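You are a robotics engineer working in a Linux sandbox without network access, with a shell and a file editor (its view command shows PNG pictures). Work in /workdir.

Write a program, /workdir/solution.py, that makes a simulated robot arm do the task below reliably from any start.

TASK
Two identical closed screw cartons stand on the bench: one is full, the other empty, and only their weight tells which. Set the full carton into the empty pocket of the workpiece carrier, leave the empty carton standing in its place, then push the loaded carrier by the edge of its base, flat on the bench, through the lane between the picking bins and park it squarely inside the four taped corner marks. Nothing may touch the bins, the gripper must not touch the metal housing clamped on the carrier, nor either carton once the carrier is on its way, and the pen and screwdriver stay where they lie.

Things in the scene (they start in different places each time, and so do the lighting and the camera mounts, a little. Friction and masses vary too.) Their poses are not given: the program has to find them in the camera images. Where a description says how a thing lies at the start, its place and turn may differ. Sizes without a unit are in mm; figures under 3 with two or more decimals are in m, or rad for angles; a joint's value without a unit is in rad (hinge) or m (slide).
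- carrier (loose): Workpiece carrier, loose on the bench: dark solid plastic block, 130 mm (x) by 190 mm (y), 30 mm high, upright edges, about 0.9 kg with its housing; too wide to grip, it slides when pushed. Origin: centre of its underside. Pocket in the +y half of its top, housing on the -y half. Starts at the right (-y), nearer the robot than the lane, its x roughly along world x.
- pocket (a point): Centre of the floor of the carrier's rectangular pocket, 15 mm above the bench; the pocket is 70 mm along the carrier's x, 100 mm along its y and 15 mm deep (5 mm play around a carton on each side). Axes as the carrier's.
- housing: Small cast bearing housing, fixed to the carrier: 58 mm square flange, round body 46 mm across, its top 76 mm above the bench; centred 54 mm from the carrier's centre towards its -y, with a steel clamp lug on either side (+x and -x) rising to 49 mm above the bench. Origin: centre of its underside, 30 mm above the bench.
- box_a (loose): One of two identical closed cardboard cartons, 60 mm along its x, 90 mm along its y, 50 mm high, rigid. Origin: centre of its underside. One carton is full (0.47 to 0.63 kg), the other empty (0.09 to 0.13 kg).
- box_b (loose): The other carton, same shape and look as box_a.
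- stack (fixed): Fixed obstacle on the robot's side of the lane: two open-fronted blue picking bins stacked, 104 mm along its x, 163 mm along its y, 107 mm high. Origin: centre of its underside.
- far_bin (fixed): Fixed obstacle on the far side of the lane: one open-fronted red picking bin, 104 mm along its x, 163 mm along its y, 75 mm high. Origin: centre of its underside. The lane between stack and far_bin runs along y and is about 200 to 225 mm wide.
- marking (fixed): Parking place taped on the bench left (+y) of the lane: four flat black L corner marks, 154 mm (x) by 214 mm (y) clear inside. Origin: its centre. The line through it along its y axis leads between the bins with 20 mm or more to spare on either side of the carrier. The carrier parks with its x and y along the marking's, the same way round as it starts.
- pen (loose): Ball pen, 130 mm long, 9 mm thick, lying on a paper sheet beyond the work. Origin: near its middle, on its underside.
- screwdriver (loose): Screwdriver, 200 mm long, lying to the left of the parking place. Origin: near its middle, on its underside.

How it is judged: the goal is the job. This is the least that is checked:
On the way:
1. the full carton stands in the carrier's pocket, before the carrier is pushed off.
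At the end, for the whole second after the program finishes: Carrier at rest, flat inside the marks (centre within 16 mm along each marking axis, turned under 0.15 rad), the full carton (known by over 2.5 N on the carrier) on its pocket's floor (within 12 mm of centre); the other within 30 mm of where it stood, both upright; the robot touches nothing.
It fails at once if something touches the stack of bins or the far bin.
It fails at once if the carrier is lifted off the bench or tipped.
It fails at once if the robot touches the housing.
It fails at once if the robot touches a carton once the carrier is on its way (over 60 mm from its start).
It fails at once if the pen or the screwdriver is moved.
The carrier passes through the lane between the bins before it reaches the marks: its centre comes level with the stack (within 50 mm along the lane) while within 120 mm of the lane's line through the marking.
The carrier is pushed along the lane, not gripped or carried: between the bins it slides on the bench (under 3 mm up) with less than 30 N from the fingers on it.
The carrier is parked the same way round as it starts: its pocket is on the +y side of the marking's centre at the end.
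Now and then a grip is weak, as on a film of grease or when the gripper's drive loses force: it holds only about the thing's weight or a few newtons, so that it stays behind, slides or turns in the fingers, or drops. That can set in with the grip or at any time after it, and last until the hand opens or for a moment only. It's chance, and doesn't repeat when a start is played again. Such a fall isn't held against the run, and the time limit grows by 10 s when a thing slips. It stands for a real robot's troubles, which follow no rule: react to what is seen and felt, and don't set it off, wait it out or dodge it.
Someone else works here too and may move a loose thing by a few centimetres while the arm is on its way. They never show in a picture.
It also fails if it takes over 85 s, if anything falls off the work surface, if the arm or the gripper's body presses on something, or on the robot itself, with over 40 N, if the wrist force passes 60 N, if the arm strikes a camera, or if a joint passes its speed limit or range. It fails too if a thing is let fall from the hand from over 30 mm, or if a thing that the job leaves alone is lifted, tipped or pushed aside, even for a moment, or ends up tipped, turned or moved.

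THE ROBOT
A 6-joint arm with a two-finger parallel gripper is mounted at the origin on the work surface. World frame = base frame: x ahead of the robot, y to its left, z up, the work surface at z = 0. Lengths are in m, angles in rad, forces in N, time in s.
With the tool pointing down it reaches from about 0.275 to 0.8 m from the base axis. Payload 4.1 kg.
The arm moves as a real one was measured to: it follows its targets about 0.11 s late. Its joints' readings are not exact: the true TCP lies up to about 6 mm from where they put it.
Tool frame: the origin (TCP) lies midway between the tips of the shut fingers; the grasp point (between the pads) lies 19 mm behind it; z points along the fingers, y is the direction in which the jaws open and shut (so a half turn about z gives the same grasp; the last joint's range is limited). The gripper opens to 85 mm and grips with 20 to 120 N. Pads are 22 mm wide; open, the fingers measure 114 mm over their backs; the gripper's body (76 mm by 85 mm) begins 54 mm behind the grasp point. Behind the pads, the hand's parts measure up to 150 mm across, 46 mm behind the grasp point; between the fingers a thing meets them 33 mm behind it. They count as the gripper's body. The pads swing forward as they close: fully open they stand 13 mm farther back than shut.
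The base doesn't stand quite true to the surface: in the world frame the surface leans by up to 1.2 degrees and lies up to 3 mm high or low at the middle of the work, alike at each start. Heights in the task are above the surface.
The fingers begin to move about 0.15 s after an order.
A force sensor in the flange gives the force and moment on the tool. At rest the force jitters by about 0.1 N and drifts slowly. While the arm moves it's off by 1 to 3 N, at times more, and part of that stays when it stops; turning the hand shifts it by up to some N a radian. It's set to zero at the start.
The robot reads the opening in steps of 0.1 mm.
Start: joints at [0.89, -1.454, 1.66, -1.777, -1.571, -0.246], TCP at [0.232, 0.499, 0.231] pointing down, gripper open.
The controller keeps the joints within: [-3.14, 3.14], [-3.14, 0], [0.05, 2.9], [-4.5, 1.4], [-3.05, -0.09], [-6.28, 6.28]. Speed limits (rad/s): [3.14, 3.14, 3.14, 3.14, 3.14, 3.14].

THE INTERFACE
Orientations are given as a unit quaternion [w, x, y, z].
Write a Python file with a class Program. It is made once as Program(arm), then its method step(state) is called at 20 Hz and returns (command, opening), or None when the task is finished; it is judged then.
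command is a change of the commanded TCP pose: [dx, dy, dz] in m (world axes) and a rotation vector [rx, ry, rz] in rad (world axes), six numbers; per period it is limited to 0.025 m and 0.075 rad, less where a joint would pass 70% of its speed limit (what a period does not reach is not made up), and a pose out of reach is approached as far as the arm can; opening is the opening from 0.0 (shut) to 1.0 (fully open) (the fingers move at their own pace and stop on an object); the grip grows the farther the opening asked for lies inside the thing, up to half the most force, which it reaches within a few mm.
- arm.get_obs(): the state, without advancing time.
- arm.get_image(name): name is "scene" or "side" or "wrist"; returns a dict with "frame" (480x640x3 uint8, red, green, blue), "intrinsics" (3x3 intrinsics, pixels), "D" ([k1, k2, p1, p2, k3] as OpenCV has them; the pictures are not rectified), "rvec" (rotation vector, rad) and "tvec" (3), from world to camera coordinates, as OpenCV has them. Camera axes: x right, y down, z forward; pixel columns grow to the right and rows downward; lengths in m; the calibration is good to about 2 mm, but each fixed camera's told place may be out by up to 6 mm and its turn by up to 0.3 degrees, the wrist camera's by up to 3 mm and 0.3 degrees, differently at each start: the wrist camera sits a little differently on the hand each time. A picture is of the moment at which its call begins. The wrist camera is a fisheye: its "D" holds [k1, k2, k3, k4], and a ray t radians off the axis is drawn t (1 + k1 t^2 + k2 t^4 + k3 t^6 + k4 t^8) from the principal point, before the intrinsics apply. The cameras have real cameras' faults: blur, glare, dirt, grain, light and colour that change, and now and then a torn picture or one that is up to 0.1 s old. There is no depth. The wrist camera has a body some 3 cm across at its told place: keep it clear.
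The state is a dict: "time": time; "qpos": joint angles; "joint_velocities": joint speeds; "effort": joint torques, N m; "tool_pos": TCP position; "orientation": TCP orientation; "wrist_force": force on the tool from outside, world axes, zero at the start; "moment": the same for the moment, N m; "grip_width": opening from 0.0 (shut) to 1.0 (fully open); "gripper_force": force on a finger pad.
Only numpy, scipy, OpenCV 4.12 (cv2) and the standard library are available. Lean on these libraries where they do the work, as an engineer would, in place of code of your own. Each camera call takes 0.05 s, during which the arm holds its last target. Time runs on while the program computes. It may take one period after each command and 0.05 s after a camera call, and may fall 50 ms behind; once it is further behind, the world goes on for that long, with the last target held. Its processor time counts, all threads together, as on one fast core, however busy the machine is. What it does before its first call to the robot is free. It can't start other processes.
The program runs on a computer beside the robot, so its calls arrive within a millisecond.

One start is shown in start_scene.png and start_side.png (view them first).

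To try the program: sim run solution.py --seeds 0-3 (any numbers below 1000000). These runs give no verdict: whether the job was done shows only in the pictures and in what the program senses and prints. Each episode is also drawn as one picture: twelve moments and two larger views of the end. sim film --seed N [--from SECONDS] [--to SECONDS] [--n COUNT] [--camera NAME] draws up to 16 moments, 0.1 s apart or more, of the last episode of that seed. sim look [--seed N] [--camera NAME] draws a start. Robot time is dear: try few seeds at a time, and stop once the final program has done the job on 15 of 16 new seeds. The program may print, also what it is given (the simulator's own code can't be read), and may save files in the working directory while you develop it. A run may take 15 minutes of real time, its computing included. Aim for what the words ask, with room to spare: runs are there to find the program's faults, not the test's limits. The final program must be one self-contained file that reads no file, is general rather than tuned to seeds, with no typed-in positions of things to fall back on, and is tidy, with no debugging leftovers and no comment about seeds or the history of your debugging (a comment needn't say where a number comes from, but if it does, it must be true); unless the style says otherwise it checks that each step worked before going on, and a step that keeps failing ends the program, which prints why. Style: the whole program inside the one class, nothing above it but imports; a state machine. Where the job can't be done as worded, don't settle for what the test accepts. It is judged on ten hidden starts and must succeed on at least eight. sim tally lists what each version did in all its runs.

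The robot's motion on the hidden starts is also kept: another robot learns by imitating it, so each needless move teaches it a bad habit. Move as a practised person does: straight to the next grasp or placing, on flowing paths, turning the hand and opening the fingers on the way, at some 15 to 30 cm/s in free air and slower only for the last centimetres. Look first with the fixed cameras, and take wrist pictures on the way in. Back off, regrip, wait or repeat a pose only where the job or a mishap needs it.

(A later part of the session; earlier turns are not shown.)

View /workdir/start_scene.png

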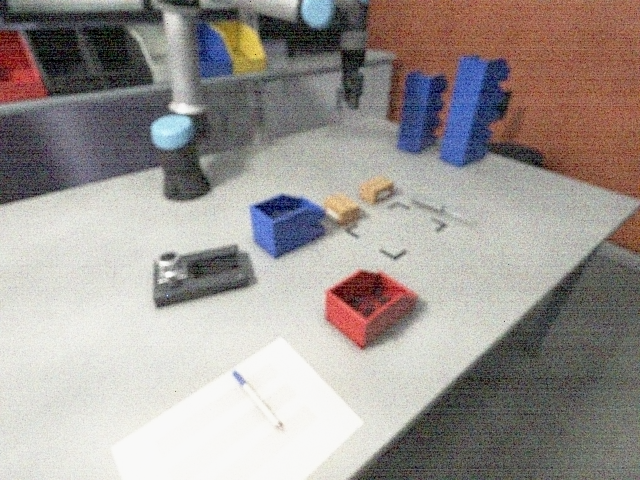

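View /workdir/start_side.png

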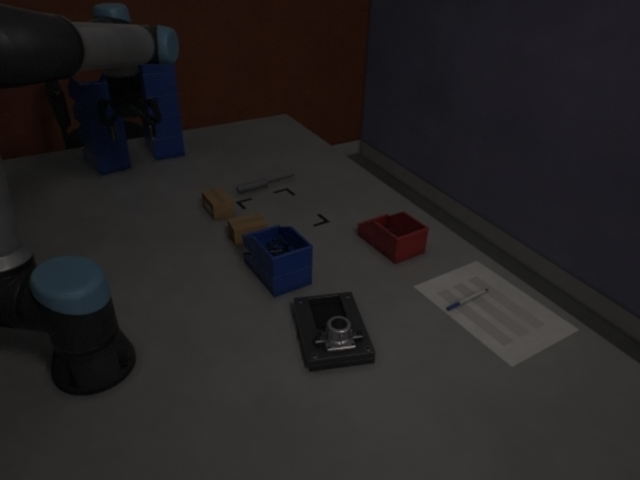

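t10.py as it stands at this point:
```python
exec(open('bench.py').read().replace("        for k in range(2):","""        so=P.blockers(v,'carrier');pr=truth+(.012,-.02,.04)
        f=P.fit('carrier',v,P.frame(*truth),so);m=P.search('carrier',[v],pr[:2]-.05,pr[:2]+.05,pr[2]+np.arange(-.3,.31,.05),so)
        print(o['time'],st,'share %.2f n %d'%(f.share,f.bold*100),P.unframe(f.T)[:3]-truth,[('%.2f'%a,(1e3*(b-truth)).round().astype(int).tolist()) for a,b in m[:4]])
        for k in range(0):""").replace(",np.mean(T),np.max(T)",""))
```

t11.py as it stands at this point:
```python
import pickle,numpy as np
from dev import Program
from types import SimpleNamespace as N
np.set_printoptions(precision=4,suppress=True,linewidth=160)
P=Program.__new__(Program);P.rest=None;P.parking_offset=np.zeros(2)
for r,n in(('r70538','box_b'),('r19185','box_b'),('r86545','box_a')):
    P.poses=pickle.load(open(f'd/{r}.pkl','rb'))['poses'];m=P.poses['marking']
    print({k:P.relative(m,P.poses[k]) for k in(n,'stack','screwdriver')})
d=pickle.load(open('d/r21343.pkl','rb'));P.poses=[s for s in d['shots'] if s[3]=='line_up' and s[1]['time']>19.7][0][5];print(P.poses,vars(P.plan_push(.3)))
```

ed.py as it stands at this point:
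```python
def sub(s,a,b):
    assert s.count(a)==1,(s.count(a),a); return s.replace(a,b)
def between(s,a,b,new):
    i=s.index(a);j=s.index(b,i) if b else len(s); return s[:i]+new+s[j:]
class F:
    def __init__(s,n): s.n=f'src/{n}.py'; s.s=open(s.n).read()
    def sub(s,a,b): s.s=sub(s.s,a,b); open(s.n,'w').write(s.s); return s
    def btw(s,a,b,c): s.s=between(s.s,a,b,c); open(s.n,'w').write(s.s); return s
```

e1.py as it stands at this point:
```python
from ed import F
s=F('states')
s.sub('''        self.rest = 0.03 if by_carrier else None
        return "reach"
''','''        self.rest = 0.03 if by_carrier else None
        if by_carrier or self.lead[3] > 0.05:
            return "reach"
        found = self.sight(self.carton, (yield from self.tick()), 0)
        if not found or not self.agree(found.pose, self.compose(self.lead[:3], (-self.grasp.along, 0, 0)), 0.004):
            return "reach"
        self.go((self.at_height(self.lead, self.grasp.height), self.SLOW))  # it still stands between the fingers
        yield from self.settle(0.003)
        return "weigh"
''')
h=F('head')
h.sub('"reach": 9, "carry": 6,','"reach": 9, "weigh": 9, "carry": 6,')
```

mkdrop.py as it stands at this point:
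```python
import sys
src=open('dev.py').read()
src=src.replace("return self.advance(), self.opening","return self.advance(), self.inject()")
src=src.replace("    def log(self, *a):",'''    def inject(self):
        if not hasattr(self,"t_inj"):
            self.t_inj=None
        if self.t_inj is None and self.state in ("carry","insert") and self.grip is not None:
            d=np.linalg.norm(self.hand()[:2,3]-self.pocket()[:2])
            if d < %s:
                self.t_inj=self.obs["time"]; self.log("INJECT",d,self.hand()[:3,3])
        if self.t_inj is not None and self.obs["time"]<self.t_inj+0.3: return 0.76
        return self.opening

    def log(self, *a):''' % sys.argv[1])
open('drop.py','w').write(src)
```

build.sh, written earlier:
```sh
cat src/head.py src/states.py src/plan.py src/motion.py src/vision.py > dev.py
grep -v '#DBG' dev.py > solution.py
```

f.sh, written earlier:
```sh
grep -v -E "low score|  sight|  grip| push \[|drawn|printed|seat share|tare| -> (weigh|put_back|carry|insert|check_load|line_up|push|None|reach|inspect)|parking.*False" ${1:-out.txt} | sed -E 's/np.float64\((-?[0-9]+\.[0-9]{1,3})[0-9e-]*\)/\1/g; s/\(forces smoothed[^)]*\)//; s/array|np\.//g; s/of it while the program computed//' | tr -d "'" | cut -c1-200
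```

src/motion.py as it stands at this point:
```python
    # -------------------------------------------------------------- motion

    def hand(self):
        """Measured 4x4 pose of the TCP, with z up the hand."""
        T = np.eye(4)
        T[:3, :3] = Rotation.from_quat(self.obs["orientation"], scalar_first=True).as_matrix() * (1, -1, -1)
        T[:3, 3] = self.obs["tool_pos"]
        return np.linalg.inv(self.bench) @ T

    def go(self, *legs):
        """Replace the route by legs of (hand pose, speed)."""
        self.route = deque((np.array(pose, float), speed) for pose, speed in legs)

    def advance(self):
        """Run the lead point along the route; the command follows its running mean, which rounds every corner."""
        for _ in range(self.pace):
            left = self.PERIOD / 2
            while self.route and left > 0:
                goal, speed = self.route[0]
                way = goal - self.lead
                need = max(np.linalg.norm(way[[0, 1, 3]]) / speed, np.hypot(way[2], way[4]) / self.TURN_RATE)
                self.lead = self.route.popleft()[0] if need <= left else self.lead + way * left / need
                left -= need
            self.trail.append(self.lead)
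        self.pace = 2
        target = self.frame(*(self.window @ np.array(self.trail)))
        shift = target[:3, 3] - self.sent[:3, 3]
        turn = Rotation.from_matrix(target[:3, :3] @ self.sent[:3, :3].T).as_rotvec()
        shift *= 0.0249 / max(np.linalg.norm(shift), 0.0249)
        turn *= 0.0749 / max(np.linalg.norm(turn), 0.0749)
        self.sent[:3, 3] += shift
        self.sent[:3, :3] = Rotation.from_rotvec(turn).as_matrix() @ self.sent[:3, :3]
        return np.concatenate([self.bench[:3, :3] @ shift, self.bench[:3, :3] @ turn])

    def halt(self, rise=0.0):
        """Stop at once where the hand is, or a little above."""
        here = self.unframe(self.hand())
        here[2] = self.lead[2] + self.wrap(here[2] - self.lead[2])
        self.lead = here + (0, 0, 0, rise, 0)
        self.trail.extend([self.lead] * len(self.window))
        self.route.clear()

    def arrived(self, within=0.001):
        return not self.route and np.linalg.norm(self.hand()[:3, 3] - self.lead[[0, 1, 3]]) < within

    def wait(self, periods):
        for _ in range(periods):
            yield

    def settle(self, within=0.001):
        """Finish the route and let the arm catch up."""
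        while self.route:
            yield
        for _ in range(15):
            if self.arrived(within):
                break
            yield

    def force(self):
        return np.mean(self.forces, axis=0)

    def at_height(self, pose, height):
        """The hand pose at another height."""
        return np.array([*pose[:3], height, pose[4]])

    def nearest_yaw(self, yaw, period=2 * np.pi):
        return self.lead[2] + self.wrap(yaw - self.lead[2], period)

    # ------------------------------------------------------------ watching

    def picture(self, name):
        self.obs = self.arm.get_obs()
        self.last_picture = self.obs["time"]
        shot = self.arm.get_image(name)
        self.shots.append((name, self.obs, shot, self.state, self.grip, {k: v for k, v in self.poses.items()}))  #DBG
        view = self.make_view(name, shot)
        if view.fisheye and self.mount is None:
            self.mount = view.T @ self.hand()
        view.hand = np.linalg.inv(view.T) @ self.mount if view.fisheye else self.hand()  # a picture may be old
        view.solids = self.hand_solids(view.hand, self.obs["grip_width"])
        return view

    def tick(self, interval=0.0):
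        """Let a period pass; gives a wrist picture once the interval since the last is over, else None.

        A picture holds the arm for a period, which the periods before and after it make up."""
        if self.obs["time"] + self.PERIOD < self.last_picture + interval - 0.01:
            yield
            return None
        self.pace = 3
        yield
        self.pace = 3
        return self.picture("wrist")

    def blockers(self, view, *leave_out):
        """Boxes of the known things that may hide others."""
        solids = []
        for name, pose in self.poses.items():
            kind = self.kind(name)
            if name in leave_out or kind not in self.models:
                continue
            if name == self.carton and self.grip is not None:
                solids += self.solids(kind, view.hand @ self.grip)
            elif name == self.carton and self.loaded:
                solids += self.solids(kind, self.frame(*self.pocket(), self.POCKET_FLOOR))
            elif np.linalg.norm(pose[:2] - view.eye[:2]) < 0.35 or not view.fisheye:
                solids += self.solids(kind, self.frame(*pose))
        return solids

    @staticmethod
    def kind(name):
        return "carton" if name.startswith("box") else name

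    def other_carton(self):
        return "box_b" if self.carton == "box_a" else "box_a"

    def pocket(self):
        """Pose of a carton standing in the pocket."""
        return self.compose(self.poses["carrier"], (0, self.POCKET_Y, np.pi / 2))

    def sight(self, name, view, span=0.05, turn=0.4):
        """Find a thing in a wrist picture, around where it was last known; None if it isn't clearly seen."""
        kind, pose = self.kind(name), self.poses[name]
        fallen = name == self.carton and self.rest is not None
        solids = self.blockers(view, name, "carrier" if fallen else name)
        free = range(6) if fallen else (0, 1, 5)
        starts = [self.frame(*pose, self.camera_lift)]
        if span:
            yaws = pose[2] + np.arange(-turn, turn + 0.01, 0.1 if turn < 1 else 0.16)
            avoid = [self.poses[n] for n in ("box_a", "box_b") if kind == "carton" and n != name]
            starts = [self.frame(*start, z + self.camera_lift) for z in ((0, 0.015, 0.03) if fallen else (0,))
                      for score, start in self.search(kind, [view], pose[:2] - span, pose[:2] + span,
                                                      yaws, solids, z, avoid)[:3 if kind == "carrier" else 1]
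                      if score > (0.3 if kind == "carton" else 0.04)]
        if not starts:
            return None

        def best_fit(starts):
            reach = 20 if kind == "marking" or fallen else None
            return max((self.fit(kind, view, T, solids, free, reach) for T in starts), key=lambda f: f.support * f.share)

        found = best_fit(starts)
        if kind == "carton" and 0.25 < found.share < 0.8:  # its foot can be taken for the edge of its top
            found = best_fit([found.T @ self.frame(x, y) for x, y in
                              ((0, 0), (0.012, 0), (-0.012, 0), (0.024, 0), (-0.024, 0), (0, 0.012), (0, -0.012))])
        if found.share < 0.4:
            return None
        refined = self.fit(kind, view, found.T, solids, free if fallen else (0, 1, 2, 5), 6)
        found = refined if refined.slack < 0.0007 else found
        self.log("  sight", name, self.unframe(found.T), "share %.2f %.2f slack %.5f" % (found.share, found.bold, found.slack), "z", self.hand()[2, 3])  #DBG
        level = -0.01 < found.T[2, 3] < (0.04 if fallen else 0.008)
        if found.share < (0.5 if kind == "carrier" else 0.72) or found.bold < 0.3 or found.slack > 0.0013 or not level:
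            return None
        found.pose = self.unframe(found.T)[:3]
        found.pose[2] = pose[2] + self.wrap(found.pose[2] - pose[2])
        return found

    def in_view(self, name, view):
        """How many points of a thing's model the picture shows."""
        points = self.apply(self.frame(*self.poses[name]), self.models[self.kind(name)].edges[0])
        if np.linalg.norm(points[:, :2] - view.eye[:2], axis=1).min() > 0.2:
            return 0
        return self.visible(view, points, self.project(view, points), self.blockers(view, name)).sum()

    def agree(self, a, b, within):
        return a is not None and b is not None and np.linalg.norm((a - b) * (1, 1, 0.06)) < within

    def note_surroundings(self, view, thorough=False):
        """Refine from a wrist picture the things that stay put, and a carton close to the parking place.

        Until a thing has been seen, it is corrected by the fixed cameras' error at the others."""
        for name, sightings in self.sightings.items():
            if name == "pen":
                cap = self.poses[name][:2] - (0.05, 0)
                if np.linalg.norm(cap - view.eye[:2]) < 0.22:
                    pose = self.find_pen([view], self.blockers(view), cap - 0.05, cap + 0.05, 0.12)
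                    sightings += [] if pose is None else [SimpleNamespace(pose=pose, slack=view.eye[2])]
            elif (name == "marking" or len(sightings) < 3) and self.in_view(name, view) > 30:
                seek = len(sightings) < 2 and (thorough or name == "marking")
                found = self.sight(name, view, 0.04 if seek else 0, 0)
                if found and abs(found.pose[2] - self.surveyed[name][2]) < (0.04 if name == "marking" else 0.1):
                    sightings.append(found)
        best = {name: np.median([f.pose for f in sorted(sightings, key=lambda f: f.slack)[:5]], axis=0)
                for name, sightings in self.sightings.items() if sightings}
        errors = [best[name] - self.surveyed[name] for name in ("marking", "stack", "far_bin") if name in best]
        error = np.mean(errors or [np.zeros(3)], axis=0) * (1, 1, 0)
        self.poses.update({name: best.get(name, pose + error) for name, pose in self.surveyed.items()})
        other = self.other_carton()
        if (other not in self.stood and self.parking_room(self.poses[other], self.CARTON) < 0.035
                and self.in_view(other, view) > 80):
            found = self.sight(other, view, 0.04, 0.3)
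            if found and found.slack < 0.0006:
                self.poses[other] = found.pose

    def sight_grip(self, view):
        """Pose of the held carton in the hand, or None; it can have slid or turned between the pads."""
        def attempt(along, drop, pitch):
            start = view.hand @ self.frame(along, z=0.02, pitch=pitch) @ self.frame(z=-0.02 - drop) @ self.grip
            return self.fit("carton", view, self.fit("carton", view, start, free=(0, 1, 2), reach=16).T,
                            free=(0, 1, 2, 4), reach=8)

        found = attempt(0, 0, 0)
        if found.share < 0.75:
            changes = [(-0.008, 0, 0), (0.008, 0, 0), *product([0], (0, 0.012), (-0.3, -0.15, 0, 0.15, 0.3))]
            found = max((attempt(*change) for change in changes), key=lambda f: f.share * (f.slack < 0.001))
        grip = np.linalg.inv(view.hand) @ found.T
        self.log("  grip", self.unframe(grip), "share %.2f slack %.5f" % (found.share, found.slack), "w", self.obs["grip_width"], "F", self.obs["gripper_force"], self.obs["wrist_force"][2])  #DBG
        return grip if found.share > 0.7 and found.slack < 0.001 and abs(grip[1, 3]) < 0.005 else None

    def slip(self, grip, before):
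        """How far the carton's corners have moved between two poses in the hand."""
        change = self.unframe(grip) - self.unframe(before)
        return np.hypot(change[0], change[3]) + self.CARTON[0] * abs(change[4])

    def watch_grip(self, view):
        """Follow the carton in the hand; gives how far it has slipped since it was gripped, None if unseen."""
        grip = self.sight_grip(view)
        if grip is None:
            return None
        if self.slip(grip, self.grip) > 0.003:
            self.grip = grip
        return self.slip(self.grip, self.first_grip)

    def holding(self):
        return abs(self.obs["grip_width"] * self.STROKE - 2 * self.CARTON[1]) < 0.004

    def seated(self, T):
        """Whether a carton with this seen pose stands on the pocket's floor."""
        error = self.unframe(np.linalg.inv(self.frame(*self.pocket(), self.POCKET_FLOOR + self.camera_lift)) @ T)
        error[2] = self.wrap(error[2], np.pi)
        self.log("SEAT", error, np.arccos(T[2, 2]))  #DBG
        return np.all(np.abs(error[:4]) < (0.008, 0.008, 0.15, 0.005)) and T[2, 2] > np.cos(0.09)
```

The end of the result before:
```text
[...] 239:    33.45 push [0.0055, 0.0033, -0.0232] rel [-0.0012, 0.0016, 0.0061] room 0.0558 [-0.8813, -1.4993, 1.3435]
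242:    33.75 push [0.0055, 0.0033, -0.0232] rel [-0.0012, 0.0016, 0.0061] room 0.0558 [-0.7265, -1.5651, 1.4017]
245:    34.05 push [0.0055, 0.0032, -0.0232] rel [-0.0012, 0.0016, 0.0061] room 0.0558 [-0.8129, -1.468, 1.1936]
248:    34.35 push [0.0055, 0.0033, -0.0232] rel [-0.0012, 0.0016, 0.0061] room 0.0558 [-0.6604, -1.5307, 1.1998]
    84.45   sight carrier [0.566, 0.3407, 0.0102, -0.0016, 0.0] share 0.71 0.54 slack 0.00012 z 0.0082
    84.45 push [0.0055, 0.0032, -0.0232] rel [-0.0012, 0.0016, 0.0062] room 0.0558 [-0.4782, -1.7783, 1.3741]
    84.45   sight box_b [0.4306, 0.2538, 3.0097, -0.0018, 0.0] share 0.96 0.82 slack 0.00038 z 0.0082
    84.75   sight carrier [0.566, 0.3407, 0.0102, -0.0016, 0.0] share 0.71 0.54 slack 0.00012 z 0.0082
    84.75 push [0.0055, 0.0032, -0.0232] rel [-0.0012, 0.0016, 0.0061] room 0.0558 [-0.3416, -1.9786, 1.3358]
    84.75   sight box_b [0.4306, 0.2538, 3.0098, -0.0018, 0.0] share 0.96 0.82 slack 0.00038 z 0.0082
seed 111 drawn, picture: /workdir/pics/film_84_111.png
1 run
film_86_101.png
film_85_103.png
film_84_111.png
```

```bash
cd /workdir && cat > t10.py <<'EOF'
import sys,pickle,numpy as np,glob,os
from dev import Program
from scipy.spatial.transform import Rotation
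B=Program.plane(*Program.BENCH_FELT)
for f in sorted(glob.glob('d/r*.pkl'),key=os.path.getmtime)[-12:]:
    d=pickle.load(open(f,'rb'));rec=d['rec']
    P=np.array([(np.linalg.inv(B)@[*r[1]['tool_pos'],1])[:3] for r in rec]);L=np.array([r[2][[0,1,3]] for r in rec])
    out=[];last=-9
    for i in range(8,len(rec)):
        if np.abs(L[i]-L[i-7]).max()<1e-6 and i-last>10:
            out.append('%s:%s'%(rec[i][0][:5],np.round(1000*(P[i]-L[i]),1).tolist()));last=i
    print(f,*out)
EOF
python3 t10.py
```

```text
d/r70538.pkl weigh:[-0.1, -0.0, 0.4] weigh:[0.0, 0.0, -0.4] put_b:[-0.1, -0.0, 0.3]
d/r30357.pkl weigh:[-0.1, -0.0, 0.4] weigh:[-0.3, -0.0, -0.7] inspe:[0.4, 0.0, -2.1]
d/r69071.pkl weigh:[-0.1, -0.1, 0.4] weigh:[-0.2, -0.2, -0.8] inspe:[0.6, 0.3, -2.1]
d/r25568.pkl weigh:[-0.1, -0.1, 0.4] weigh:[-0.2, -0.1, -0.7] inspe:[0.2, 0.5, -2.1]
d/r72572.pkl weigh:[-0.1, -0.0, 0.4] weigh:[-0.3, -0.1, -0.8] inspe:[0.3, -0.0, -1.3]
d/r86545.pkl weigh:[-0.1, -0.0, 0.4] weigh:[-0.0, 0.0, -0.4] put_b:[-0.1, -0.0, 0.3]
d/r78356.pkl weigh:[-0.1, -0.0, 0.4] weigh:[-0.0, 0.0, -0.4] put_b:[-0.1, -0.0, 0.2] weigh:[-0.1, -0.1, 0.4] weigh:[-0.2, -0.1, -0.7] inspe:[0.5, 0.1, -2.1]
d/r19185.pkl weigh:[-0.1, -0.0, 0.4] weigh:[0.0, 0.0, -0.4] put_b:[-0.1, -0.1, 0.2] weigh:[-0.1, -0.0, 0.4] weigh:[-0.3, -0.0, -0.8] inspe:[0.4, 0.1, -2.1]
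d/r21343.pkl weigh:[-0.1, -0.0, 0.4] weigh:[0.0, 0.0, -0.4] weigh:[-0.1, -0.0, 0.4] weigh:[0.0, 0.0, -0.4] weigh:[-0.1, -0.0, 0.4] weigh:[0.0, 0.0, -0.4] put_b:[-0.1, -0.0, 0.3] weigh:[-0.1, -0.0, 0.4] weigh:[-0.2, 0.0, -0.7] inspe:[0.4, -0.1, -2.2]
d/r75382.pkl weigh:[-0.1, -0.0, 0.4] weigh:[-0.2, -0.1, -0.8] inspe:[1.3, 1.4, -2.1]
d/r42575.pkl weigh:[-0.1, -0.1, 0.4] weigh:[-0.3, -0.2, -0.8] weigh:[-0.1, 0.1, 0.4] inspe:[0.3, -0.1, -1.3]
d/r01091.pkl weigh:[-0.1, -0.1, 0.4] weigh:[-0.3, -0.2, -0.9] inspe:[0.4, 0.0, -2.1]
```

```bash
cd /workdir && cat > t11.py <<'EOF'
import sys,pickle,numpy as np
d=pickle.load(open('d/%s.pkl'%sys.argv[1],'rb'));rec=d['rec']
a,b=map(float,sys.argv[2:4]);prev=None
for st,o,l,op in rec:
    p=np.array(o['tool_pos'])
    if a<=o['time']<=b and prev is not None: print('%.2f %-9s'%(o['time'],st),np.round(p,3),'r %.3f v %.2f'%(np.hypot(*p[:2]),np.linalg.norm(p-prev[0])/(o['time']-prev[1])),np.round(o['joint_velocities'],2),np.round(o['qpos'][2],2),'op %.2f'%op)
    prev=p,o['time']
EOF
python3 t11.py r75382 0 24 | awk 'NR%2==0'
```

```text
0.69 reach     [0.232 0.499 0.231] r 0.550 v 0.01 [ 0.1   0.    0.01 -0.07 -0.2   0.05] 1.66 op 0.96
0.84 reach     [0.235 0.498 0.23 ] r 0.551 v 0.05 [-0.1   0.05  0.02 -0.08 -0.03 -0.53] 1.66 op 0.96
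0.94 reach     [0.245 0.496 0.225] r 0.553 v 0.12 [-0.2   0.1   0.03 -0.14 -0.01 -0.97] 1.67 op 0.96
1.09 reach     [0.266 0.492 0.216] r 0.559 v 0.16 [-0.18  0.1   0.01 -0.13  0.   -0.91] 1.67 op 0.96
1.19 reach     [0.28  0.489 0.21 ] r 0.564 v 0.17 [-0.24  0.15  0.01 -0.16 -0.   -1.21] 1.67 op 0.96
1.29 reach     [0.295 0.486 0.203] r 0.569 v 0.17 [-0.24  0.16 -0.01 -0.18  0.   -1.27] 1.67 op 0.96
1.44 reach     [0.316 0.482 0.194] r 0.576 v 0.15 [-0.22  0.17 -0.03 -0.15  0.   -1.2 ] 1.67 op 0.96
1.54 reach     [0.331 0.479 0.187] r 0.582 v 0.17 [-0.22  0.18 -0.04 -0.15  0.   -1.18] 1.66 op 0.96
1.69 reach     [0.354 0.474 0.177] r 0.591 v 0.16 [-0.16  0.14 -0.05 -0.11  0.01 -0.91] 1.66 op 0.96
1.79 reach     [0.368 0.471 0.171] r 0.598 v 0.17 [-0.21  0.21 -0.08 -0.13  0.01 -1.18] 1.65 op 0.96
1.89 reach     [0.383 0.468 0.164] r 0.605 v 0.17 [-0.21  0.22 -0.1  -0.13  0.01 -1.24] 1.64 op 0.96
2.04 reach     [0.404 0.464 0.155] r 0.615 v 0.15 [-0.19  0.22 -0.11 -0.11  0.01 -1.16] 1.63 op 0.96
2.19 reach     [0.426 0.459 0.145] r 0.627 v 0.16 [-0.14  0.16 -0.1  -0.07  0.01 -0.89] 1.61 op 0.96
2.29 reach     [0.44  0.456 0.139] r 0.633 v 0.16 [-0.18  0.22 -0.14 -0.09  0.01 -1.24] 1.59 op 0.96
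2.44 reach     [0.459 0.451 0.13 ] r 0.644 v 0.13 [-0.16  0.2  -0.15 -0.07  0.01 -1.13] 1.57 op 0.96
2.59 reach     [0.479 0.446 0.122] r 0.655 v 0.15 [-0.12  0.17 -0.12 -0.05  0.01 -0.84] 1.55 op 0.96
2.69 reach     [0.49  0.444 0.115] r 0.661 v 0.14 [-0.12  0.22 -0.08 -0.15  0.   -0.84] 1.54 op 0.96
2.84 reach     [0.5   0.442 0.099] r 0.667 v 0.12 [-0.02  0.17  0.11 -0.29  0.   -0.19] 1.54 op 0.96
2.94 reach     [0.501 0.442 0.085] r 0.668 v 0.14 [-0.    0.16  0.13 -0.28 -0.   -0.06] 1.55 op 0.96
3.04 reach     [0.502 0.442 0.073] r 0.668 v 0.12 [-0.    0.15  0.12 -0.27  0.   -0.02] 1.57 op 0.96
3.14 reach     [0.502 0.442 0.06 ] r 0.669 v 0.13 [-0.    0.16  0.13 -0.29  0.   -0.01] 1.58 op 0.96
3.24 reach     [0.502 0.442 0.047] r 0.669 v 0.13 [-0.    0.16  0.11 -0.26  0.   -0.  ] 1.59 op 0.96
3.34 reach     [0.502 0.442 0.037] r 0.669 v 0.09 [-0.01  0.12  0.07 -0.18 -0.   -0.  ] 1.6 op 0.96
3.44 reach     [0.503 0.442 0.03 ] r 0.669 v 0.06 [-0.    0.08  0.04 -0.12 -0.   -0.  ] 1.61 op 0.96
3.54 reach     [0.503 0.442 0.025] r 0.669 v 0.04 [-0.    0.04  0.02 -0.06  0.   -0.  ] 1.61 op 0.96
3.64 weigh     [0.503 0.442 0.023] r 0.669 v 0.01 [ 0.    0.01  0.   -0.02  0.   -0.  ] 1.61 op 0.55
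3.74 weigh     [0.503 0.442 0.023] r 0.669 v 0.00 [-0.  0.  0. -0.  0.  0.] 1.61 op 0.55
3.84 weigh     [0.503 0.442 0.023] r 0.669 v 0.00 [ 0. -0. -0.  0.  0.  0.] 1.61 op 0.55
3.94 weigh     [0.503 0.442 0.023] r 0.670 v 0.00 [ 0. -0.  0.  0.  0.  0.] 1.61 op 0.55
4.09 weigh     [0.503 0.442 0.023] r 0.670 v 0.00 [-0. -0.  0.  0.  0.  0.] 1.61 op 0.55
4.19 weigh     [0.503 0.442 0.024] r 0.669 v 0.01 [ 0.   -0.02 -0.01  0.05  0.   -0.  ] 1.61 op 0.55
4.29 weigh     [0.502 0.442 0.027] r 0.669 v 0.04 [-0.   -0.06 -0.03  0.09 -0.    0.  ] 1.61 op 0.55
4.39 weigh     [0.502 0.442 0.031] r 0.669 v 0.04 [-0.   -0.05 -0.03  0.08  0.    0.  ] 1.6 op 0.55
4.49 weigh     [0.502 0.442 0.034] r 0.669 v 0.02 [ 0.   -0.02 -0.01  0.03  0.   -0.  ] 1.6 op 0.55
4.59 weigh     [0.502 0.442 0.034] r 0.669 v 0.00 [ 0.   -0.   -0.    0.01 -0.    0.  ] 1.6 op 0.55
4.74 weigh     [0.502 0.442 0.035] r 0.669 v 0.00 [-0. -0. -0.  0. -0. -0.] 1.6 op 0.55
4.84 carry     [0.502 0.442 0.035] r 0.669 v 0.00 [ 0.   -0.01 -0.    0.02  0.    0.  ] 1.6 op 0.55
4.94 carry     [0.502 0.442 0.037] r 0.669 v 0.04 [ 0.   -0.09 -0.06  0.19 -0.    0.  ] 1.6 op 0.55
5.09 carry     [0.502 0.441 0.056] r 0.668 v 0.15 [-0.05 -0.27 -0.12  0.4   0.01  0.03] 1.58 op 0.55
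5.19 carry     [0.503 0.433 0.074] r 0.664 v 0.19 [-0.2  -0.3   0.08  0.2   0.01  0.1 ] 1.58 op 0.55
5.34 carry     [0.51  0.402 0.084] r 0.649 v 0.23 [-0.29 -0.21  0.27 -0.06  0.02  0.12] 1.62 op 0.55
5.44 carry     [0.515 0.378 0.085] r 0.638 v 0.28 [-0.44 -0.25  0.37 -0.12  0.01  0.16] 1.65 op 0.55
5.54 carry     [0.52  0.351 0.085] r 0.627 v 0.28 [-0.47 -0.24  0.35 -0.12  0.02  0.16] 1.69 op 0.55
5.69 carry     [0.528 0.312 0.086] r 0.613 v 0.24 [-0.46 -0.19  0.27 -0.09  0.01  0.13] 1.73 op 0.55
5.79 carry     [0.534 0.285 0.086] r 0.605 v 0.28 [-0.47 -0.17  0.24 -0.07  0.01  0.12] 1.76 op 0.55
5.94 carry     [0.542 0.245 0.087] r 0.595 v 0.27 [-0.37 -0.1   0.15 -0.04  0.03  0.09] 1.79 op 0.55
6.04 carry     [0.547 0.219 0.087] r 0.589 v 0.28 [-0.49 -0.12  0.16 -0.05  0.01  0.11] 1.8 op 0.55
6.14 carry     [0.551 0.192 0.087] r 0.584 v 0.28 [-0.51 -0.14  0.18 -0.05  0.02  0.11] 1.82 op 0.55
6.29 carry     [0.555 0.153 0.087] r 0.576 v 0.24 [-0.49 -0.12  0.16 -0.04  0.01  0.1 ] 1.85 op 0.55
6.39 carry     [0.557 0.125 0.088] r 0.571 v 0.28 [-0.5  -0.09  0.13 -0.03  0.01  0.09] 1.86 op 0.55
6.54 carry     [0.56  0.084 0.088] r 0.566 v 0.27 [-0.38 -0.05  0.06 -0.01  0.03  0.07] 1.87 op 0.55
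6.64 carry     [0.561 0.058 0.088] r 0.564 v 0.28 [-0.51 -0.05  0.06 -0.01  0.01  0.1 ] 1.88 op 0.55
6.74 carry     [0.561 0.03  0.088] r 0.561 v 0.28 [-0.53 -0.09  0.11 -0.03  0.02  0.1 ] 1.89 op 0.55
6.89 carry     [ 0.553 -0.007  0.088] r 0.553 v 0.23 [-0.49 -0.21  0.28 -0.07  0.01  0.07] 1.91 op 0.55
6.99 carry     [ 0.539 -0.03   0.088] r 0.540 v 0.27 [-0.49 -0.32  0.43 -0.1   0.01 -0.  ] 1.95 op 0.55
7.14 carry     [ 0.51  -0.058  0.087] r 0.513 v 0.27 [-0.37 -0.34  0.41 -0.09  0.03 -0.19] 2.02 op 0.55
7.24 carry     [ 0.488 -0.072  0.087] r 0.494 v 0.28 [-0.54 -0.5   0.59 -0.09  0.01 -0.48] 2.07 op 0.55
7.39 carry     [ 0.455 -0.093  0.086] r 0.464 v 0.24 [-0.54 -0.46  0.5  -0.04  0.01 -0.55] 2.15 op 0.55
7.54 carry     [ 0.424 -0.114  0.083] r 0.439 v 0.23 [-0.34 -0.18  0.28 -0.12  0.02 -0.34] 2.22 op 0.55
7.64 insert    [ 0.415 -0.121  0.076] r 0.432 v 0.12 [-0.17  0.05  0.21 -0.25  0.   -0.17] 2.24 op 0.55
7.74 insert    [ 0.412 -0.124  0.069] r 0.430 v 0.07 [-0.03  0.11  0.09 -0.2   0.   -0.01] 2.26 op 0.55
7.84 insert    [ 0.412 -0.124  0.064] r 0.430 v 0.05 [-0.    0.1   0.06 -0.16  0.    0.01] 2.27 op 0.55
7.94 insert    [ 0.412 -0.124  0.059] r 0.431 v 0.05 [ 0.    0.09  0.06 -0.15  0.    0.01] 2.27 op 0.55
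8.04 insert    [ 0.413 -0.124  0.055] r 0.431 v 0.04 [ 0.    0.09  0.05 -0.14 -0.    0.  ] 2.28 op 0.55
8.14 insert    [ 0.413 -0.124  0.051] r 0.431 v 0.04 [ 0.    0.09  0.05 -0.14  0.    0.  ] 2.28 op 0.55
8.24 insert    [ 0.413 -0.124  0.047] r 0.431 v 0.04 [-0.    0.09  0.05 -0.13 -0.   -0.  ] 2.29 op 0.55
8.34 insert    [ 0.413 -0.124  0.043] r 0.431 v 0.04 [ 0.    0.07  0.04 -0.11  0.    0.  ] 2.29 op 0.55
8.44 insert    [ 0.413 -0.124  0.041] r 0.431 v 0.02 [ 0.    0.05  0.02 -0.07 -0.    0.  ] 2.29 op 0.55
8.54 insert    [ 0.413 -0.124  0.039] r 0.431 v 0.01 [-0.    0.03  0.01 -0.04  0.    0.  ] 2.3 op 0.55
8.64 insert    [ 0.413 -0.124  0.038] r 0.431 v 0.01 [ 0.    0.02  0.01 -0.03  0.    0.  ] 2.3 op 0.55
8.74 insert    [ 0.413 -0.124  0.038] r 0.431 v 0.00 [-0.    0.    0.   -0.02 -0.    0.  ] 2.3 op 0.92
8.84 insert    [ 0.413 -0.124  0.038] r 0.431 v 0.00 [-0.   -0.01  0.    0.01  0.01 -0.  ] 2.3 op 0.92
8.94 insert    [ 0.413 -0.124  0.038] r 0.431 v 0.00 [-0. -0. -0.  0. -0. -0.] 2.3 op 0.92
9.04 check_load [ 0.413 -0.124  0.038] r 0.431 v 0.00 [-0.   -0.02 -0.01  0.04 -0.    0.  ] 2.3 op 0.92
9.19 line_up   [ 0.412 -0.124  0.045] r 0.431 v 0.08 [-0.   -0.26 -0.14  0.41  0.   -0.  ] 2.29 op 0.92
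9.34 line_up   [ 0.412 -0.125  0.071] r 0.430 v 0.19 [-0.04 -0.29 -0.17  0.47  0.02  0.13] 2.26 op 0.92
9.44 line_up   [ 0.409 -0.126  0.083] r 0.428 v 0.11 [-0.14 -0.23 -0.07  0.34  0.06  0.56] 2.24 op 0.92
9.59 line_up   [ 0.402 -0.129  0.088] r 0.422 v 0.05 [-0.19 -0.11  0.07  0.1   0.09  0.73] 2.25 op 0.72
9.74 line_up   [ 0.394 -0.132  0.088] r 0.416 v 0.06 [-0.17 -0.09  0.08  0.04  0.09  0.58] 2.26 op 0.72
9.84 line_up   [ 0.389 -0.135  0.087] r 0.411 v 0.06 [-0.25 -0.13  0.13  0.03  0.13  0.8 ] 2.27 op 0.72
9.99 line_up   [ 0.381 -0.139  0.087] r 0.405 v 0.05 [-0.24 -0.14  0.14  0.01  0.12  0.72] 2.29 op 0.72
10.14 line_up   [ 0.372 -0.142  0.086] r 0.399 v 0.06 [-0.2  -0.12  0.12 -0.01  0.1   0.55] 2.31 op 0.72
10.24 line_up   [ 0.367 -0.145  0.086] r 0.395 v 0.06 [-0.28 -0.18  0.18 -0.04  0.14  0.77] 2.33 op 0.72
10.39 line_up   [ 0.359 -0.149  0.085] r 0.389 v 0.05 [-0.26 -0.18  0.18 -0.06  0.13  0.71] 2.35 op 0.72
10.54 line_up   [ 0.351 -0.153  0.084] r 0.382 v 0.06 [-0.21 -0.15  0.15 -0.06  0.1   0.54] 2.38 op 0.72
10.64 line_up   [ 0.345 -0.155  0.084] r 0.379 v 0.06 [-0.29 -0.22  0.22 -0.1   0.12  0.76] 2.4 op 0.72
10.79 line_up   [ 0.337 -0.159  0.083] r 0.373 v 0.05 [-0.26 -0.22  0.21 -0.11  0.1   0.71] 2.43 op 0.72
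10.94 line_up   [ 0.329 -0.163  0.083] r 0.367 v 0.06 [-0.2  -0.16  0.17 -0.12  0.06  0.53] 2.46 op 0.72
11.04 line_up   [ 0.325 -0.165  0.08 ] r 0.364 v 0.06 [-0.17 -0.03  0.26 -0.35  0.05  0.5 ] 2.48 op 0.72
11.19 push      [ 0.322 -0.166  0.066] r 0.363 v 0.11 [-0.03  0.32  0.25 -0.59  0.01  0.1 ] 2.52 op 0.72
11.29 push      [ 0.322 -0.166  0.052] r 0.362 v 0.14 [ 0.    0.4   0.23 -0.62  0.    0.03] 2.54 op 0.72
11.44 push      [ 0.322 -0.166  0.031] r 0.362 v 0.14 [ 0.01  0.35  0.14 -0.51  0.    0.01] 2.57 op 0.72
11.54 push      [ 0.323 -0.166  0.019] r 0.363 v 0.13 [ 0.05  0.44  0.13 -0.56 -0.    0.06] 2.59 op 0.72
11.64 push      [ 0.326 -0.165  0.011] r 0.365 v 0.08 [ 0.14  0.29 -0.01 -0.31 -0.02  0.15] 2.6 op 0.72
11.79 push      [ 0.333 -0.164  0.008] r 0.371 v 0.05 [ 0.18  0.14 -0.09 -0.09 -0.02  0.19] 2.59 op 0.72
11.89 push      [ 0.339 -0.162  0.008] r 0.376 v 0.06 [ 0.19  0.12 -0.09 -0.07 -0.02  0.24] 2.58 op 0.72
12.04 push      [ 0.347 -0.158  0.008] r 0.381 v 0.06 [ 0.18  0.07 -0.05 -0.09 -0.03  0.34] 2.57 op 0.72
12.14 push      [ 0.353 -0.154  0.008] r 0.385 v 0.08 [ 0.31  0.11 -0.07 -0.16 -0.06  0.67] 2.56 op 0.72
12.24 push      [ 0.361 -0.149  0.008] r 0.391 v 0.10 [ 0.39  0.16 -0.1  -0.19 -0.09  0.85] 2.55 op 0.72
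12.39 push      [ 0.374 -0.14   0.008] r 0.400 v 0.10 [ 0.37  0.17 -0.13 -0.17 -0.1   0.84] 2.54 op 0.72
12.49 push      [ 0.384 -0.135  0.009] r 0.407 v 0.11 [ 0.37  0.19 -0.15 -0.14 -0.11  0.82] 2.52 op 0.72
12.64 push      [ 0.399 -0.127  0.009] r 0.419 v 0.11 [ 0.27  0.15 -0.14 -0.08 -0.11  0.62] 2.5 op 0.72
12.74 push      [ 0.409 -0.123  0.009] r 0.427 v 0.11 [ 0.34  0.2  -0.21 -0.08 -0.12  0.78] 2.48 op 0.72
12.84 push      [ 0.419 -0.12   0.009] r 0.436 v 0.11 [ 0.3   0.2  -0.21 -0.05 -0.12  0.72] 2.46 op 0.72
12.99 push      [ 0.431 -0.116  0.01 ] r 0.446 v 0.07 [ 0.19  0.13 -0.16 -0.02 -0.08  0.48] 2.43 op 0.72
13.09 push      [ 0.438 -0.114  0.01 ] r 0.452 v 0.06 [ 0.15  0.11 -0.13 -0.01 -0.07  0.38] 2.42 op 0.72
13.24 push      [ 0.444 -0.112  0.01 ] r 0.458 v 0.04 [ 0.06  0.04 -0.05 -0.   -0.03  0.14] 2.4 op 0.72
13.34 line_up   [ 0.446 -0.112  0.01 ] r 0.459 v 0.01 [ 0.01  0.   -0.01  0.   -0.01  0.04] 2.4 op 0.72
13.44 line_up   [ 0.444 -0.111  0.011] r 0.458 v 0.03 [-0.06 -0.18  0.1   0.07  0.01 -0.06] 2.4 op 0.72
13.59 line_up   [ 0.431 -0.11   0.017] r 0.445 v 0.12 [-0.28 -0.49  0.32  0.17  0.13 -0.58] 2.43 op 0.72
13.69 line_up   [ 0.417 -0.113  0.022] r 0.432 v 0.15 [-0.49 -0.41  0.33  0.09  0.26 -1.14] 2.47 op 0.72
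13.84 line_up   [ 0.4   -0.127  0.024] r 0.420 v 0.14 [-0.48 -0.15  0.15  0.07  0.27 -1.12] 2.5 op 0.72
13.94 line_up   [ 0.392 -0.137  0.024] r 0.416 v 0.14 [-0.64 -0.1   0.07  0.19  0.36 -1.55] 2.52 op 0.72
14.04 line_up   [ 0.386 -0.151  0.024] r 0.414 v 0.15 [-0.64  0.   -0.06  0.31  0.36 -1.64] 2.52 op 0.72
14.19 line_up   [ 0.381 -0.172  0.024] r 0.418 v 0.13 [-0.48  0.15 -0.24  0.4   0.29 -1.47] 2.5 op 0.72
14.29 line_up   [ 0.381 -0.187  0.024] r 0.424 v 0.15 [-0.38  0.25 -0.35  0.45  0.24 -1.37] 2.47 op 0.72
14.44 line_up   [ 0.385 -0.209  0.024] r 0.438 v 0.15 [-0.18  0.27 -0.37  0.4   0.14 -0.96] 2.4 op 0.72
14.54 line_up   [ 0.39  -0.222  0.024] r 0.449 v 0.16 [-0.11  0.44 -0.63  0.59  0.14 -1.22] 2.35 op 0.72
14.69 line_up   [ 0.402 -0.24   0.025] r 0.468 v 0.13 [ 0.02  0.44 -0.65  0.58  0.08 -1.01] 2.26 op 0.72
14.84 line_up   [ 0.419 -0.256  0.025] r 0.491 v 0.15 [ 0.09  0.35 -0.54  0.48  0.02 -0.7 ] 2.16 op 0.72
14.94 line_up   [ 0.431 -0.263  0.026] r 0.505 v 0.15 [ 0.2   0.48 -0.78  0.68  0.01 -0.91] 2.09 op 0.72
15.09 line_up   [ 0.452 -0.269  0.026] r 0.526 v 0.13 [ 0.25  0.42 -0.7   0.62 -0.03 -0.77] 1.99 op 0.72
15.24 line_up   [ 0.474 -0.269  0.026] r 0.545 v 0.14 [ 0.2   0.29 -0.44  0.36 -0.04 -0.46] 1.89 op 0.72
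15.34 push      [ 0.483 -0.268  0.023] r 0.553 v 0.09 [ 0.13  0.25 -0.28  0.17 -0.03 -0.3 ] 1.85 op 0.72
15.44 push      [ 0.487 -0.267  0.019] r 0.556 v 0.05 [ 0.04  0.09 -0.04 -0.01 -0.01 -0.07] 1.83 op 0.72
15.59 push      [ 0.488 -0.265  0.016] r 0.555 v 0.03 [ 0.05 -0.01  0.06 -0.06  0.01  0.04] 1.84 op 0.72
15.69 push      [ 0.489 -0.26   0.015] r 0.554 v 0.05 [ 0.07 -0.04  0.08 -0.07  0.02  0.07] 1.84 op 0.72
15.84 push      [ 0.491 -0.252  0.015] r 0.552 v 0.06 [ 0.06 -0.03  0.05 -0.05  0.02  0.06] 1.86 op 0.72
15.94 push      [ 0.493 -0.246  0.015] r 0.551 v 0.06 [ 0.1  -0.02  0.04 -0.05  0.02  0.08] 1.86 op 0.72
16.04 push      [ 0.497 -0.241  0.015] r 0.552 v 0.07 [ 0.15  0.01 -0.   -0.04  0.02  0.09] 1.86 op 0.72
16.19 push      [ 0.504 -0.23   0.015] r 0.554 v 0.09 [ 0.19  0.02 -0.03 -0.03  0.03  0.11] 1.86 op 0.72
16.29 push      [ 0.511 -0.221  0.015] r 0.557 v 0.11 [ 0.2   0.03 -0.04 -0.03  0.02  0.11] 1.86 op 0.72
16.44 push      [ 0.521 -0.207  0.016] r 0.561 v 0.11 [ 0.16  0.03 -0.03 -0.02  0.    0.08] 1.85 op 0.72
16.54 push      [ 0.527 -0.199  0.016] r 0.563 v 0.11 [ 0.21  0.04 -0.05 -0.03  0.02  0.11] 1.85 op 0.72
16.64 push      [ 0.534 -0.19   0.016] r 0.566 v 0.11 [ 0.22  0.04 -0.06 -0.02  0.02  0.11] 1.84 op 0.72
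16.79 push      [ 0.543 -0.177  0.016] r 0.571 v 0.09 [ 0.2   0.04 -0.06 -0.01  0.02  0.09] 1.83 op 0.72
16.89 push      [ 0.549 -0.167  0.016] r 0.573 v 0.11 [ 0.2   0.04 -0.05 -0.02  0.02  0.08] 1.83 op 0.72
17.04 push      [ 0.557 -0.152  0.016] r 0.577 v 0.11 [ 0.15  0.03 -0.03 -0.01 -0.01  0.05] 1.82 op 0.72
17.14 push      [ 0.561 -0.143  0.016] r 0.579 v 0.11 [ 0.2   0.02 -0.03 -0.02  0.01  0.06] 1.82 op 0.72
17.24 push      [ 0.565 -0.132  0.016] r 0.580 v 0.11 [ 0.21  0.02 -0.03 -0.02  0.01  0.06] 1.81 op 0.72
17.39 push      [ 0.57  -0.117  0.017] r 0.582 v 0.09 [ 0.19  0.01 -0.   -0.03  0.01  0.07] 1.81 op 0.72
17.49 push      [ 0.573 -0.106  0.017] r 0.583 v 0.11 [ 0.19 -0.    0.01 -0.04  0.01  0.07] 1.81 op 0.72
17.64 push      [ 0.576 -0.089  0.017] r 0.583 v 0.11 [ 0.14 -0.01  0.02 -0.04 -0.    0.07] 1.82 op 0.72
17.74 push      [ 0.578 -0.079  0.017] r 0.583 v 0.11 [ 0.19 -0.02  0.04 -0.06  0.02  0.1 ] 1.82 op 0.72
17.84 push      [ 0.579 -0.068  0.017] r 0.583 v 0.11 [ 0.19 -0.02  0.05 -0.08  0.01  0.12] 1.82 op 0.72
17.99 push      [ 0.581 -0.052  0.016] r 0.583 v 0.09 [ 0.18 -0.03  0.06 -0.08  0.02  0.13] 1.83 op 0.72
18.09 push      [ 0.581 -0.041  0.016] r 0.583 v 0.11 [ 0.18 -0.03  0.07 -0.09  0.02  0.14] 1.84 op 0.72
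18.24 push      [ 0.582 -0.024  0.016] r 0.582 v 0.11 [ 0.13 -0.02  0.05 -0.08  0.01  0.12] 1.85 op 0.72
18.34 push      [ 0.582 -0.013  0.016] r 0.582 v 0.11 [ 0.18 -0.03  0.08 -0.11  0.03  0.16] 1.86 op 0.72
18.44 push      [ 0.582 -0.002  0.016] r 0.582 v 0.11 [ 0.19 -0.03  0.08 -0.12  0.02  0.18] 1.86 op 0.72
18.59 push      [0.581 0.014 0.016] r 0.581 v 0.09 [ 0.18 -0.03  0.08 -0.11  0.03  0.17] 1.87 op 0.72
18.69 push      [0.58  0.025 0.016] r 0.581 v 0.11 [ 0.18 -0.03  0.08 -0.12  0.02  0.17] 1.88 op 0.72
18.84 push      [0.579 0.042 0.016] r 0.581 v 0.11 [ 0.14 -0.02  0.06 -0.1   0.01  0.14] 1.89 op 0.72
18.94 push      [0.578 0.053 0.016] r 0.581 v 0.11 [ 0.18 -0.02  0.07 -0.12  0.03  0.19] 1.9 op 0.72
19.04 push      [0.577 0.064 0.016] r 0.581 v 0.11 [ 0.19 -0.02  0.07 -0.13  0.02  0.2 ] 1.91 op 0.72
19.19 push      [0.576 0.08  0.016] r 0.582 v 0.09 [ 0.19 -0.01  0.06 -0.12  0.02  0.2 ] 1.91 op 0.72
19.29 push      [0.575 0.091 0.016] r 0.582 v 0.11 [ 0.19 -0.01  0.05 -0.12  0.02  0.2 ] 1.92 op 0.72
19.44 push      [0.574 0.108 0.016] r 0.584 v 0.11 [ 0.15 -0.    0.03 -0.1   0.    0.16] 1.93 op 0.72
19.54 push      [0.573 0.118 0.016] r 0.585 v 0.11 [ 0.2  -0.    0.03 -0.12  0.02  0.21] 1.93 op 0.72
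19.64 push      [0.572 0.13  0.015] r 0.587 v 0.11 [ 0.21  0.01  0.02 -0.12  0.01  0.22] 1.93 op 0.72
19.79 push      [0.571 0.146 0.015] r 0.589 v 0.09 [ 0.19  0.01  0.01 -0.11  0.01  0.21] 1.93 op 0.72
19.89 push      [0.57  0.157 0.015] r 0.592 v 0.11 [ 0.2   0.02 -0.   -0.11  0.01  0.21] 1.94 op 0.72
20.04 push      [0.569 0.174 0.015] r 0.595 v 0.11 [ 0.15  0.02 -0.01 -0.09 -0.01  0.17] 1.93 op 0.72
20.14 push      [0.569 0.184 0.015] r 0.598 v 0.11 [ 0.21  0.03 -0.02 -0.11  0.01  0.22] 1.93 op 0.72
20.24 push      [0.568 0.196 0.015] r 0.601 v 0.11 [ 0.21  0.04 -0.03 -0.11  0.    0.23] 1.93 op 0.72
20.39 push      [0.568 0.211 0.015] r 0.606 v 0.09 [ 0.19  0.04 -0.03 -0.09  0.01  0.21] 1.93 op 0.72
20.49 push      [0.567 0.221 0.015] r 0.609 v 0.09 [ 0.16  0.04 -0.03 -0.08  0.    0.17] 1.92 op 0.72
20.64 push      [0.567 0.232 0.015] r 0.612 v 0.07 [ 0.08  0.02 -0.02 -0.04 -0.01  0.09] 1.92 op 0.72
20.74 push      [0.567 0.236 0.015] r 0.614 v 0.04 [ 0.05  0.01 -0.01 -0.02  0.    0.05] 1.92 op 0.72
20.84 inspect   [0.567 0.237 0.015] r 0.614 v 0.01 [ 0.01 -0.   -0.   -0.    0.    0.01] 1.92 op 0.72
20.94 inspect   [0.566 0.236 0.015] r 0.614 v 0.02 [-0.05 -0.04  0.01  0.07  0.   -0.06] 1.92 op 0.72
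21.04 inspect   [0.566 0.232 0.019] r 0.612 v 0.08 [-0.11 -0.17 -0.02  0.25 -0.   -0.11] 1.92 op 0.72
21.14 inspect   [0.566 0.226 0.032] r 0.609 v 0.16 [-0.07 -0.34 -0.11  0.48 -0.   -0.08] 1.91 op 0.72
21.24 inspect   [0.566 0.224 0.054] r 0.608 v 0.24 [-0.02 -0.4  -0.19  0.59  0.   -0.02] 1.9 op 0.72
21.34 inspect   [0.566 0.223 0.077] r 0.608 v 0.22 [-0.   -0.3  -0.18  0.47  0.   -0.  ] 1.88 op 0.72
21.44 inspect   [0.565 0.223 0.091] r 0.608 v 0.11 [-0.   -0.13 -0.08  0.21  0.    0.  ] 1.86 op 0.72
21.54 inspect   [0.565 0.223 0.096] r 0.607 v 0.03 [ 0.   -0.03 -0.02  0.05  0.    0.  ] 1.86 op 0.72
```

```bash
cd /workdir && cat > e1.py <<'EOF'
from ed import F
m=F('motion') if 'def advance' in open('src/motion.py').read() else F('plan')
m.btw('''        self.pace = 2
        target =''','''        self.sent[:3, 3] += shift''','''        self.pace = 2
        self.resting = 0 if np.any(self.trail[0] != self.lead) else self.resting + 1
        if self.resting == 7 and not self.arrived() and np.linalg.norm(self.force()) < 12:
            self.sent = self.hand()  # make up for what the controller has dropped
        target = self.frame(*(self.window @ np.array(self.trail)))
        shift = target[:3, 3] - self.sent[:3, 3]
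        turn = Rotation.from_matrix(target[:3, :3] @ self.sent[:3, :3].T).as_rotvec()
        x, y = target[:2, 3]
        last_joint = turn[2] - (x * shift[1] - y * shift[0]) / (x * x + y * y)
        excess = max(np.linalg.norm(shift) / 0.0249, np.linalg.norm(turn) / 0.0749, abs(last_joint) / 0.095, 1)
        shift, turn = shift / excess, turn / excess
''')
m.sub('''        return not self.route and np.linalg.norm(self.hand()[:3, 3] - self.lead[[0, 1, 3]]) < within
''','''        """Whether the hand is at the end of its route, or as near as it will come."""
        near = np.linalg.norm(self.hand()[:3, 3] - self.lead[[0, 1, 3]]) < within
        return not self.route and (near or self.resting > 14)
''')
m.btw('''        while self.route:
            yield
        for _ in range(15):''','''    def force''','''        while not self.arrived(within):
            yield

''')
F('head').sub("        self.pace = 2\n","        self.pace = 2  # half periods that the lead point runs per step\n        self.resting = 0  # steps for which the command has stood still\n")
EOF
python3 e1.py; sh build.sh
python3 mkdrop.py 0.30; sim run drop.py --seeds 111 > o1.txt; sh f.sh o1.txt
python3 mkdrop.py 0.16; sim run drop.py --seeds 103 > o2.txt; sh f.sh o2.txt
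python3 mkdrop.py 0.085; sim run drop.py --seeds 101,104 > o3.txt; sh f.sh o3.txt; python3 t10.py | tail -4
```

```text
seed 111: ran (26.03 s, 0.53 s )
  peaks : {wrist_N: 10.85, joint_speed: 0.58}
    0.10 register [[-0.0104, -0.0008, 0.0815], [-0.0113, -0.0052, 0.023]]
    0.10 PARK [-0.036, 0.015] box_a tool []
    2.80 grasp {along: 0.0, height: 0.019, opening: 0.96, room: 0.092}
    4.75 WEIGHT box_a 4.8787
    6.35 INJECT 0.2952 [0.5584, 0.1386, 0.0806]
    6.60 -> recover
    The carton has to be gripped again.
    7.45 grasp {along: 0.0, height: 0.019, opening: 0.96, room: 0.022}
    11.10 touch 0.0007 [-2.9301, 2.479, 7.2547]
    11.45 SEAT [-0.0004, 0.0008, 0.0087, 0.0032, -0.025] 0.0256
    11.55 plan {cost: 0.258, drift: 0.15, bend: -7.955, length: 0.080, offset: 0.035, swerve: (0, 0, 0), room: 0.031}
    15.85 plan {cost: 0.001, drift: 0.0, bend: -0.0, length: 0.0, offset: 0.0, swerve: (0, 0, 0), room: 0.038}
    Done: the loaded carrier is parked, 5 mm across, 2 mm along and -0.01 rad off centre.
    /workdir/d/r75382.pkl
1 run
seed 103: ran (23.24 s, 6.54 s )
  peaks : {wrist_N: 11.26, joint_speed: 0.48}; upsets: [carrier was moved 18 mm at 6.4 s]
    0.10 register [[0.0051, -0.0136, 0.1085], [0.0025, -0.019, 0.0114]]
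    0.10 PARK [0.058, 0.172] box_b tool [0.257, 0.234]
    1.71 grasp {along: 0.0, height: 0.019, opening: 0.96, room: 0.050}
    3.66 WEIGHT box_b 4.9456
    6.86 INJECT 0.1506 [0.5224, -0.2175, 0.0805]
    7.16 -> recover
    The carton has to be gripped again.
    10.99 -> relocate
    The carton is not seen where it was: looking for it.
    14.69 -> relocate
    The carton is not seen where it was: looking for it.
    18.26 -> relocate
    The carton is not seen where it was: looking for it.
    21.81 -> relocate
    Stopped: the step relocate keeps failing.
    /workdir/d/r42575.pkl
1 run
seed 101: ran (19.67 s, 0.67 s )
  peaks : {wrist_N: 8.5, joint_speed: 0.43}
    0.10 register [[0.0047, 0.0069, 0.08], [0.0046, 0.0036, 0.0279]]
    0.10 PARK [0.139, 0.04] box_b tool [0.054, 0.091]
    2.02 grasp {along: 0.0, height: 0.019, opening: 0.84, room: 0.009}
    3.92 WEIGHT box_b 6.0859
    7.32 INJECT 0.0713 [0.4939, -0.2546, 0.0805]
    7.62 -> recover
    The carton has to be gripped again.
    8.66 SEAT [0.002, -0.001, 0.0173, 0.0033, -0.0038] 0.0215
    8.76 SEAT [0.0014, -0.0027, 0.0186, 0.0022, 0.0012] 0.0108
    8.86 plan {cost: 0.151, drift: 0.0, bend: -0.0, length: 0.0, offset: 0.0, swerve: (-0.03, 0, -0.25), room: 0.017}
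    Done: the loaded carrier is parked, 2 mm across, -1 mm along and -0.00 rad off centre.
    /workdir/d/r01091.pkl
seed 104: ran (19.26 s, 0.71 s )
  peaks : {wrist_N: 12.51, joint_speed: 0.4}
    0.10 register [[0.0123, 0.0021, 0.007], [0.0135, 0.003, 0.0429]]
    0.10 PARK [0.161, -0.037] box_b tool [0.116, 0.109]
    2.41 grasp {along: 0.0, height: 0.019, opening: 0.96, room: 0.043}
    4.36 WEIGHT box_b 5.2704
    6.06 INJECT 0.0768 [0.5744, -0.0607, 0.0805]
    6.31 -> recover
    The carton has to be gripped again.
    7.46 SEAT [0.0073, 0.0011, 0.0172, 0.0104, 0.1754] 0.1754
    7.46 grasp {along: 0.0, height: 0.044, opening: 0.96, room: 0.019}
    10.01 touch 0.0025 [-1.9046, 3.0507, 4.6319]
    10.36 SEAT [0.0004, 0.0001, 0.0001, 0.0026, -0.0114] 0.0134
    10.46 plan {cost: 0.000, drift: 0.0, bend: -0.0, length: 0.0, offset: 0.0, swerve: (0, 0, 0), room: 0.035}
    Done: the loaded carrier is parked, 1 mm across, 2 mm along and -0.00 rad off centre.
    /workdir/d/r30357.pkl
2 run
d/r75382.pkl weigh:[-0.1, -0.0, 0.4] weigh:[-0.2, -0.1, -0.8] weigh:[-0.1, 0.0, 0.4] inspe:[1.9, 2.0, -2.2]
d/r42575.pkl weigh:[-0.1, -0.1, 0.4] weigh:[-0.2, -0.2, -0.8] reach:[-0.0, 0.0, -0.0] reach:[-0.0, 0.0, -0.0] reach:[-0.0, -0.0, 0.0] reach:[-0.0, -0.0, 0.0] reach:[-0.0, 0.0, -0.0] reach:[-0.0, -0.0, -0.0] reach:[0.0, 0.0, -0.0] reach:[-0.0, 0.0, -0.0]
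d/r01091.pkl weigh:[-0.1, -0.1, 0.4] weigh:[-0.3, -0.2, -0.9] inspe:[0.4, 0.0, -2.1]
d/r30357.pkl weigh:[-0.1, -0.0, 0.4] weigh:[-0.3, -0.0, -0.7] weigh:[-0.1, 0.0, 0.4] inspe:[0.4, 0.0, -2.1]
```

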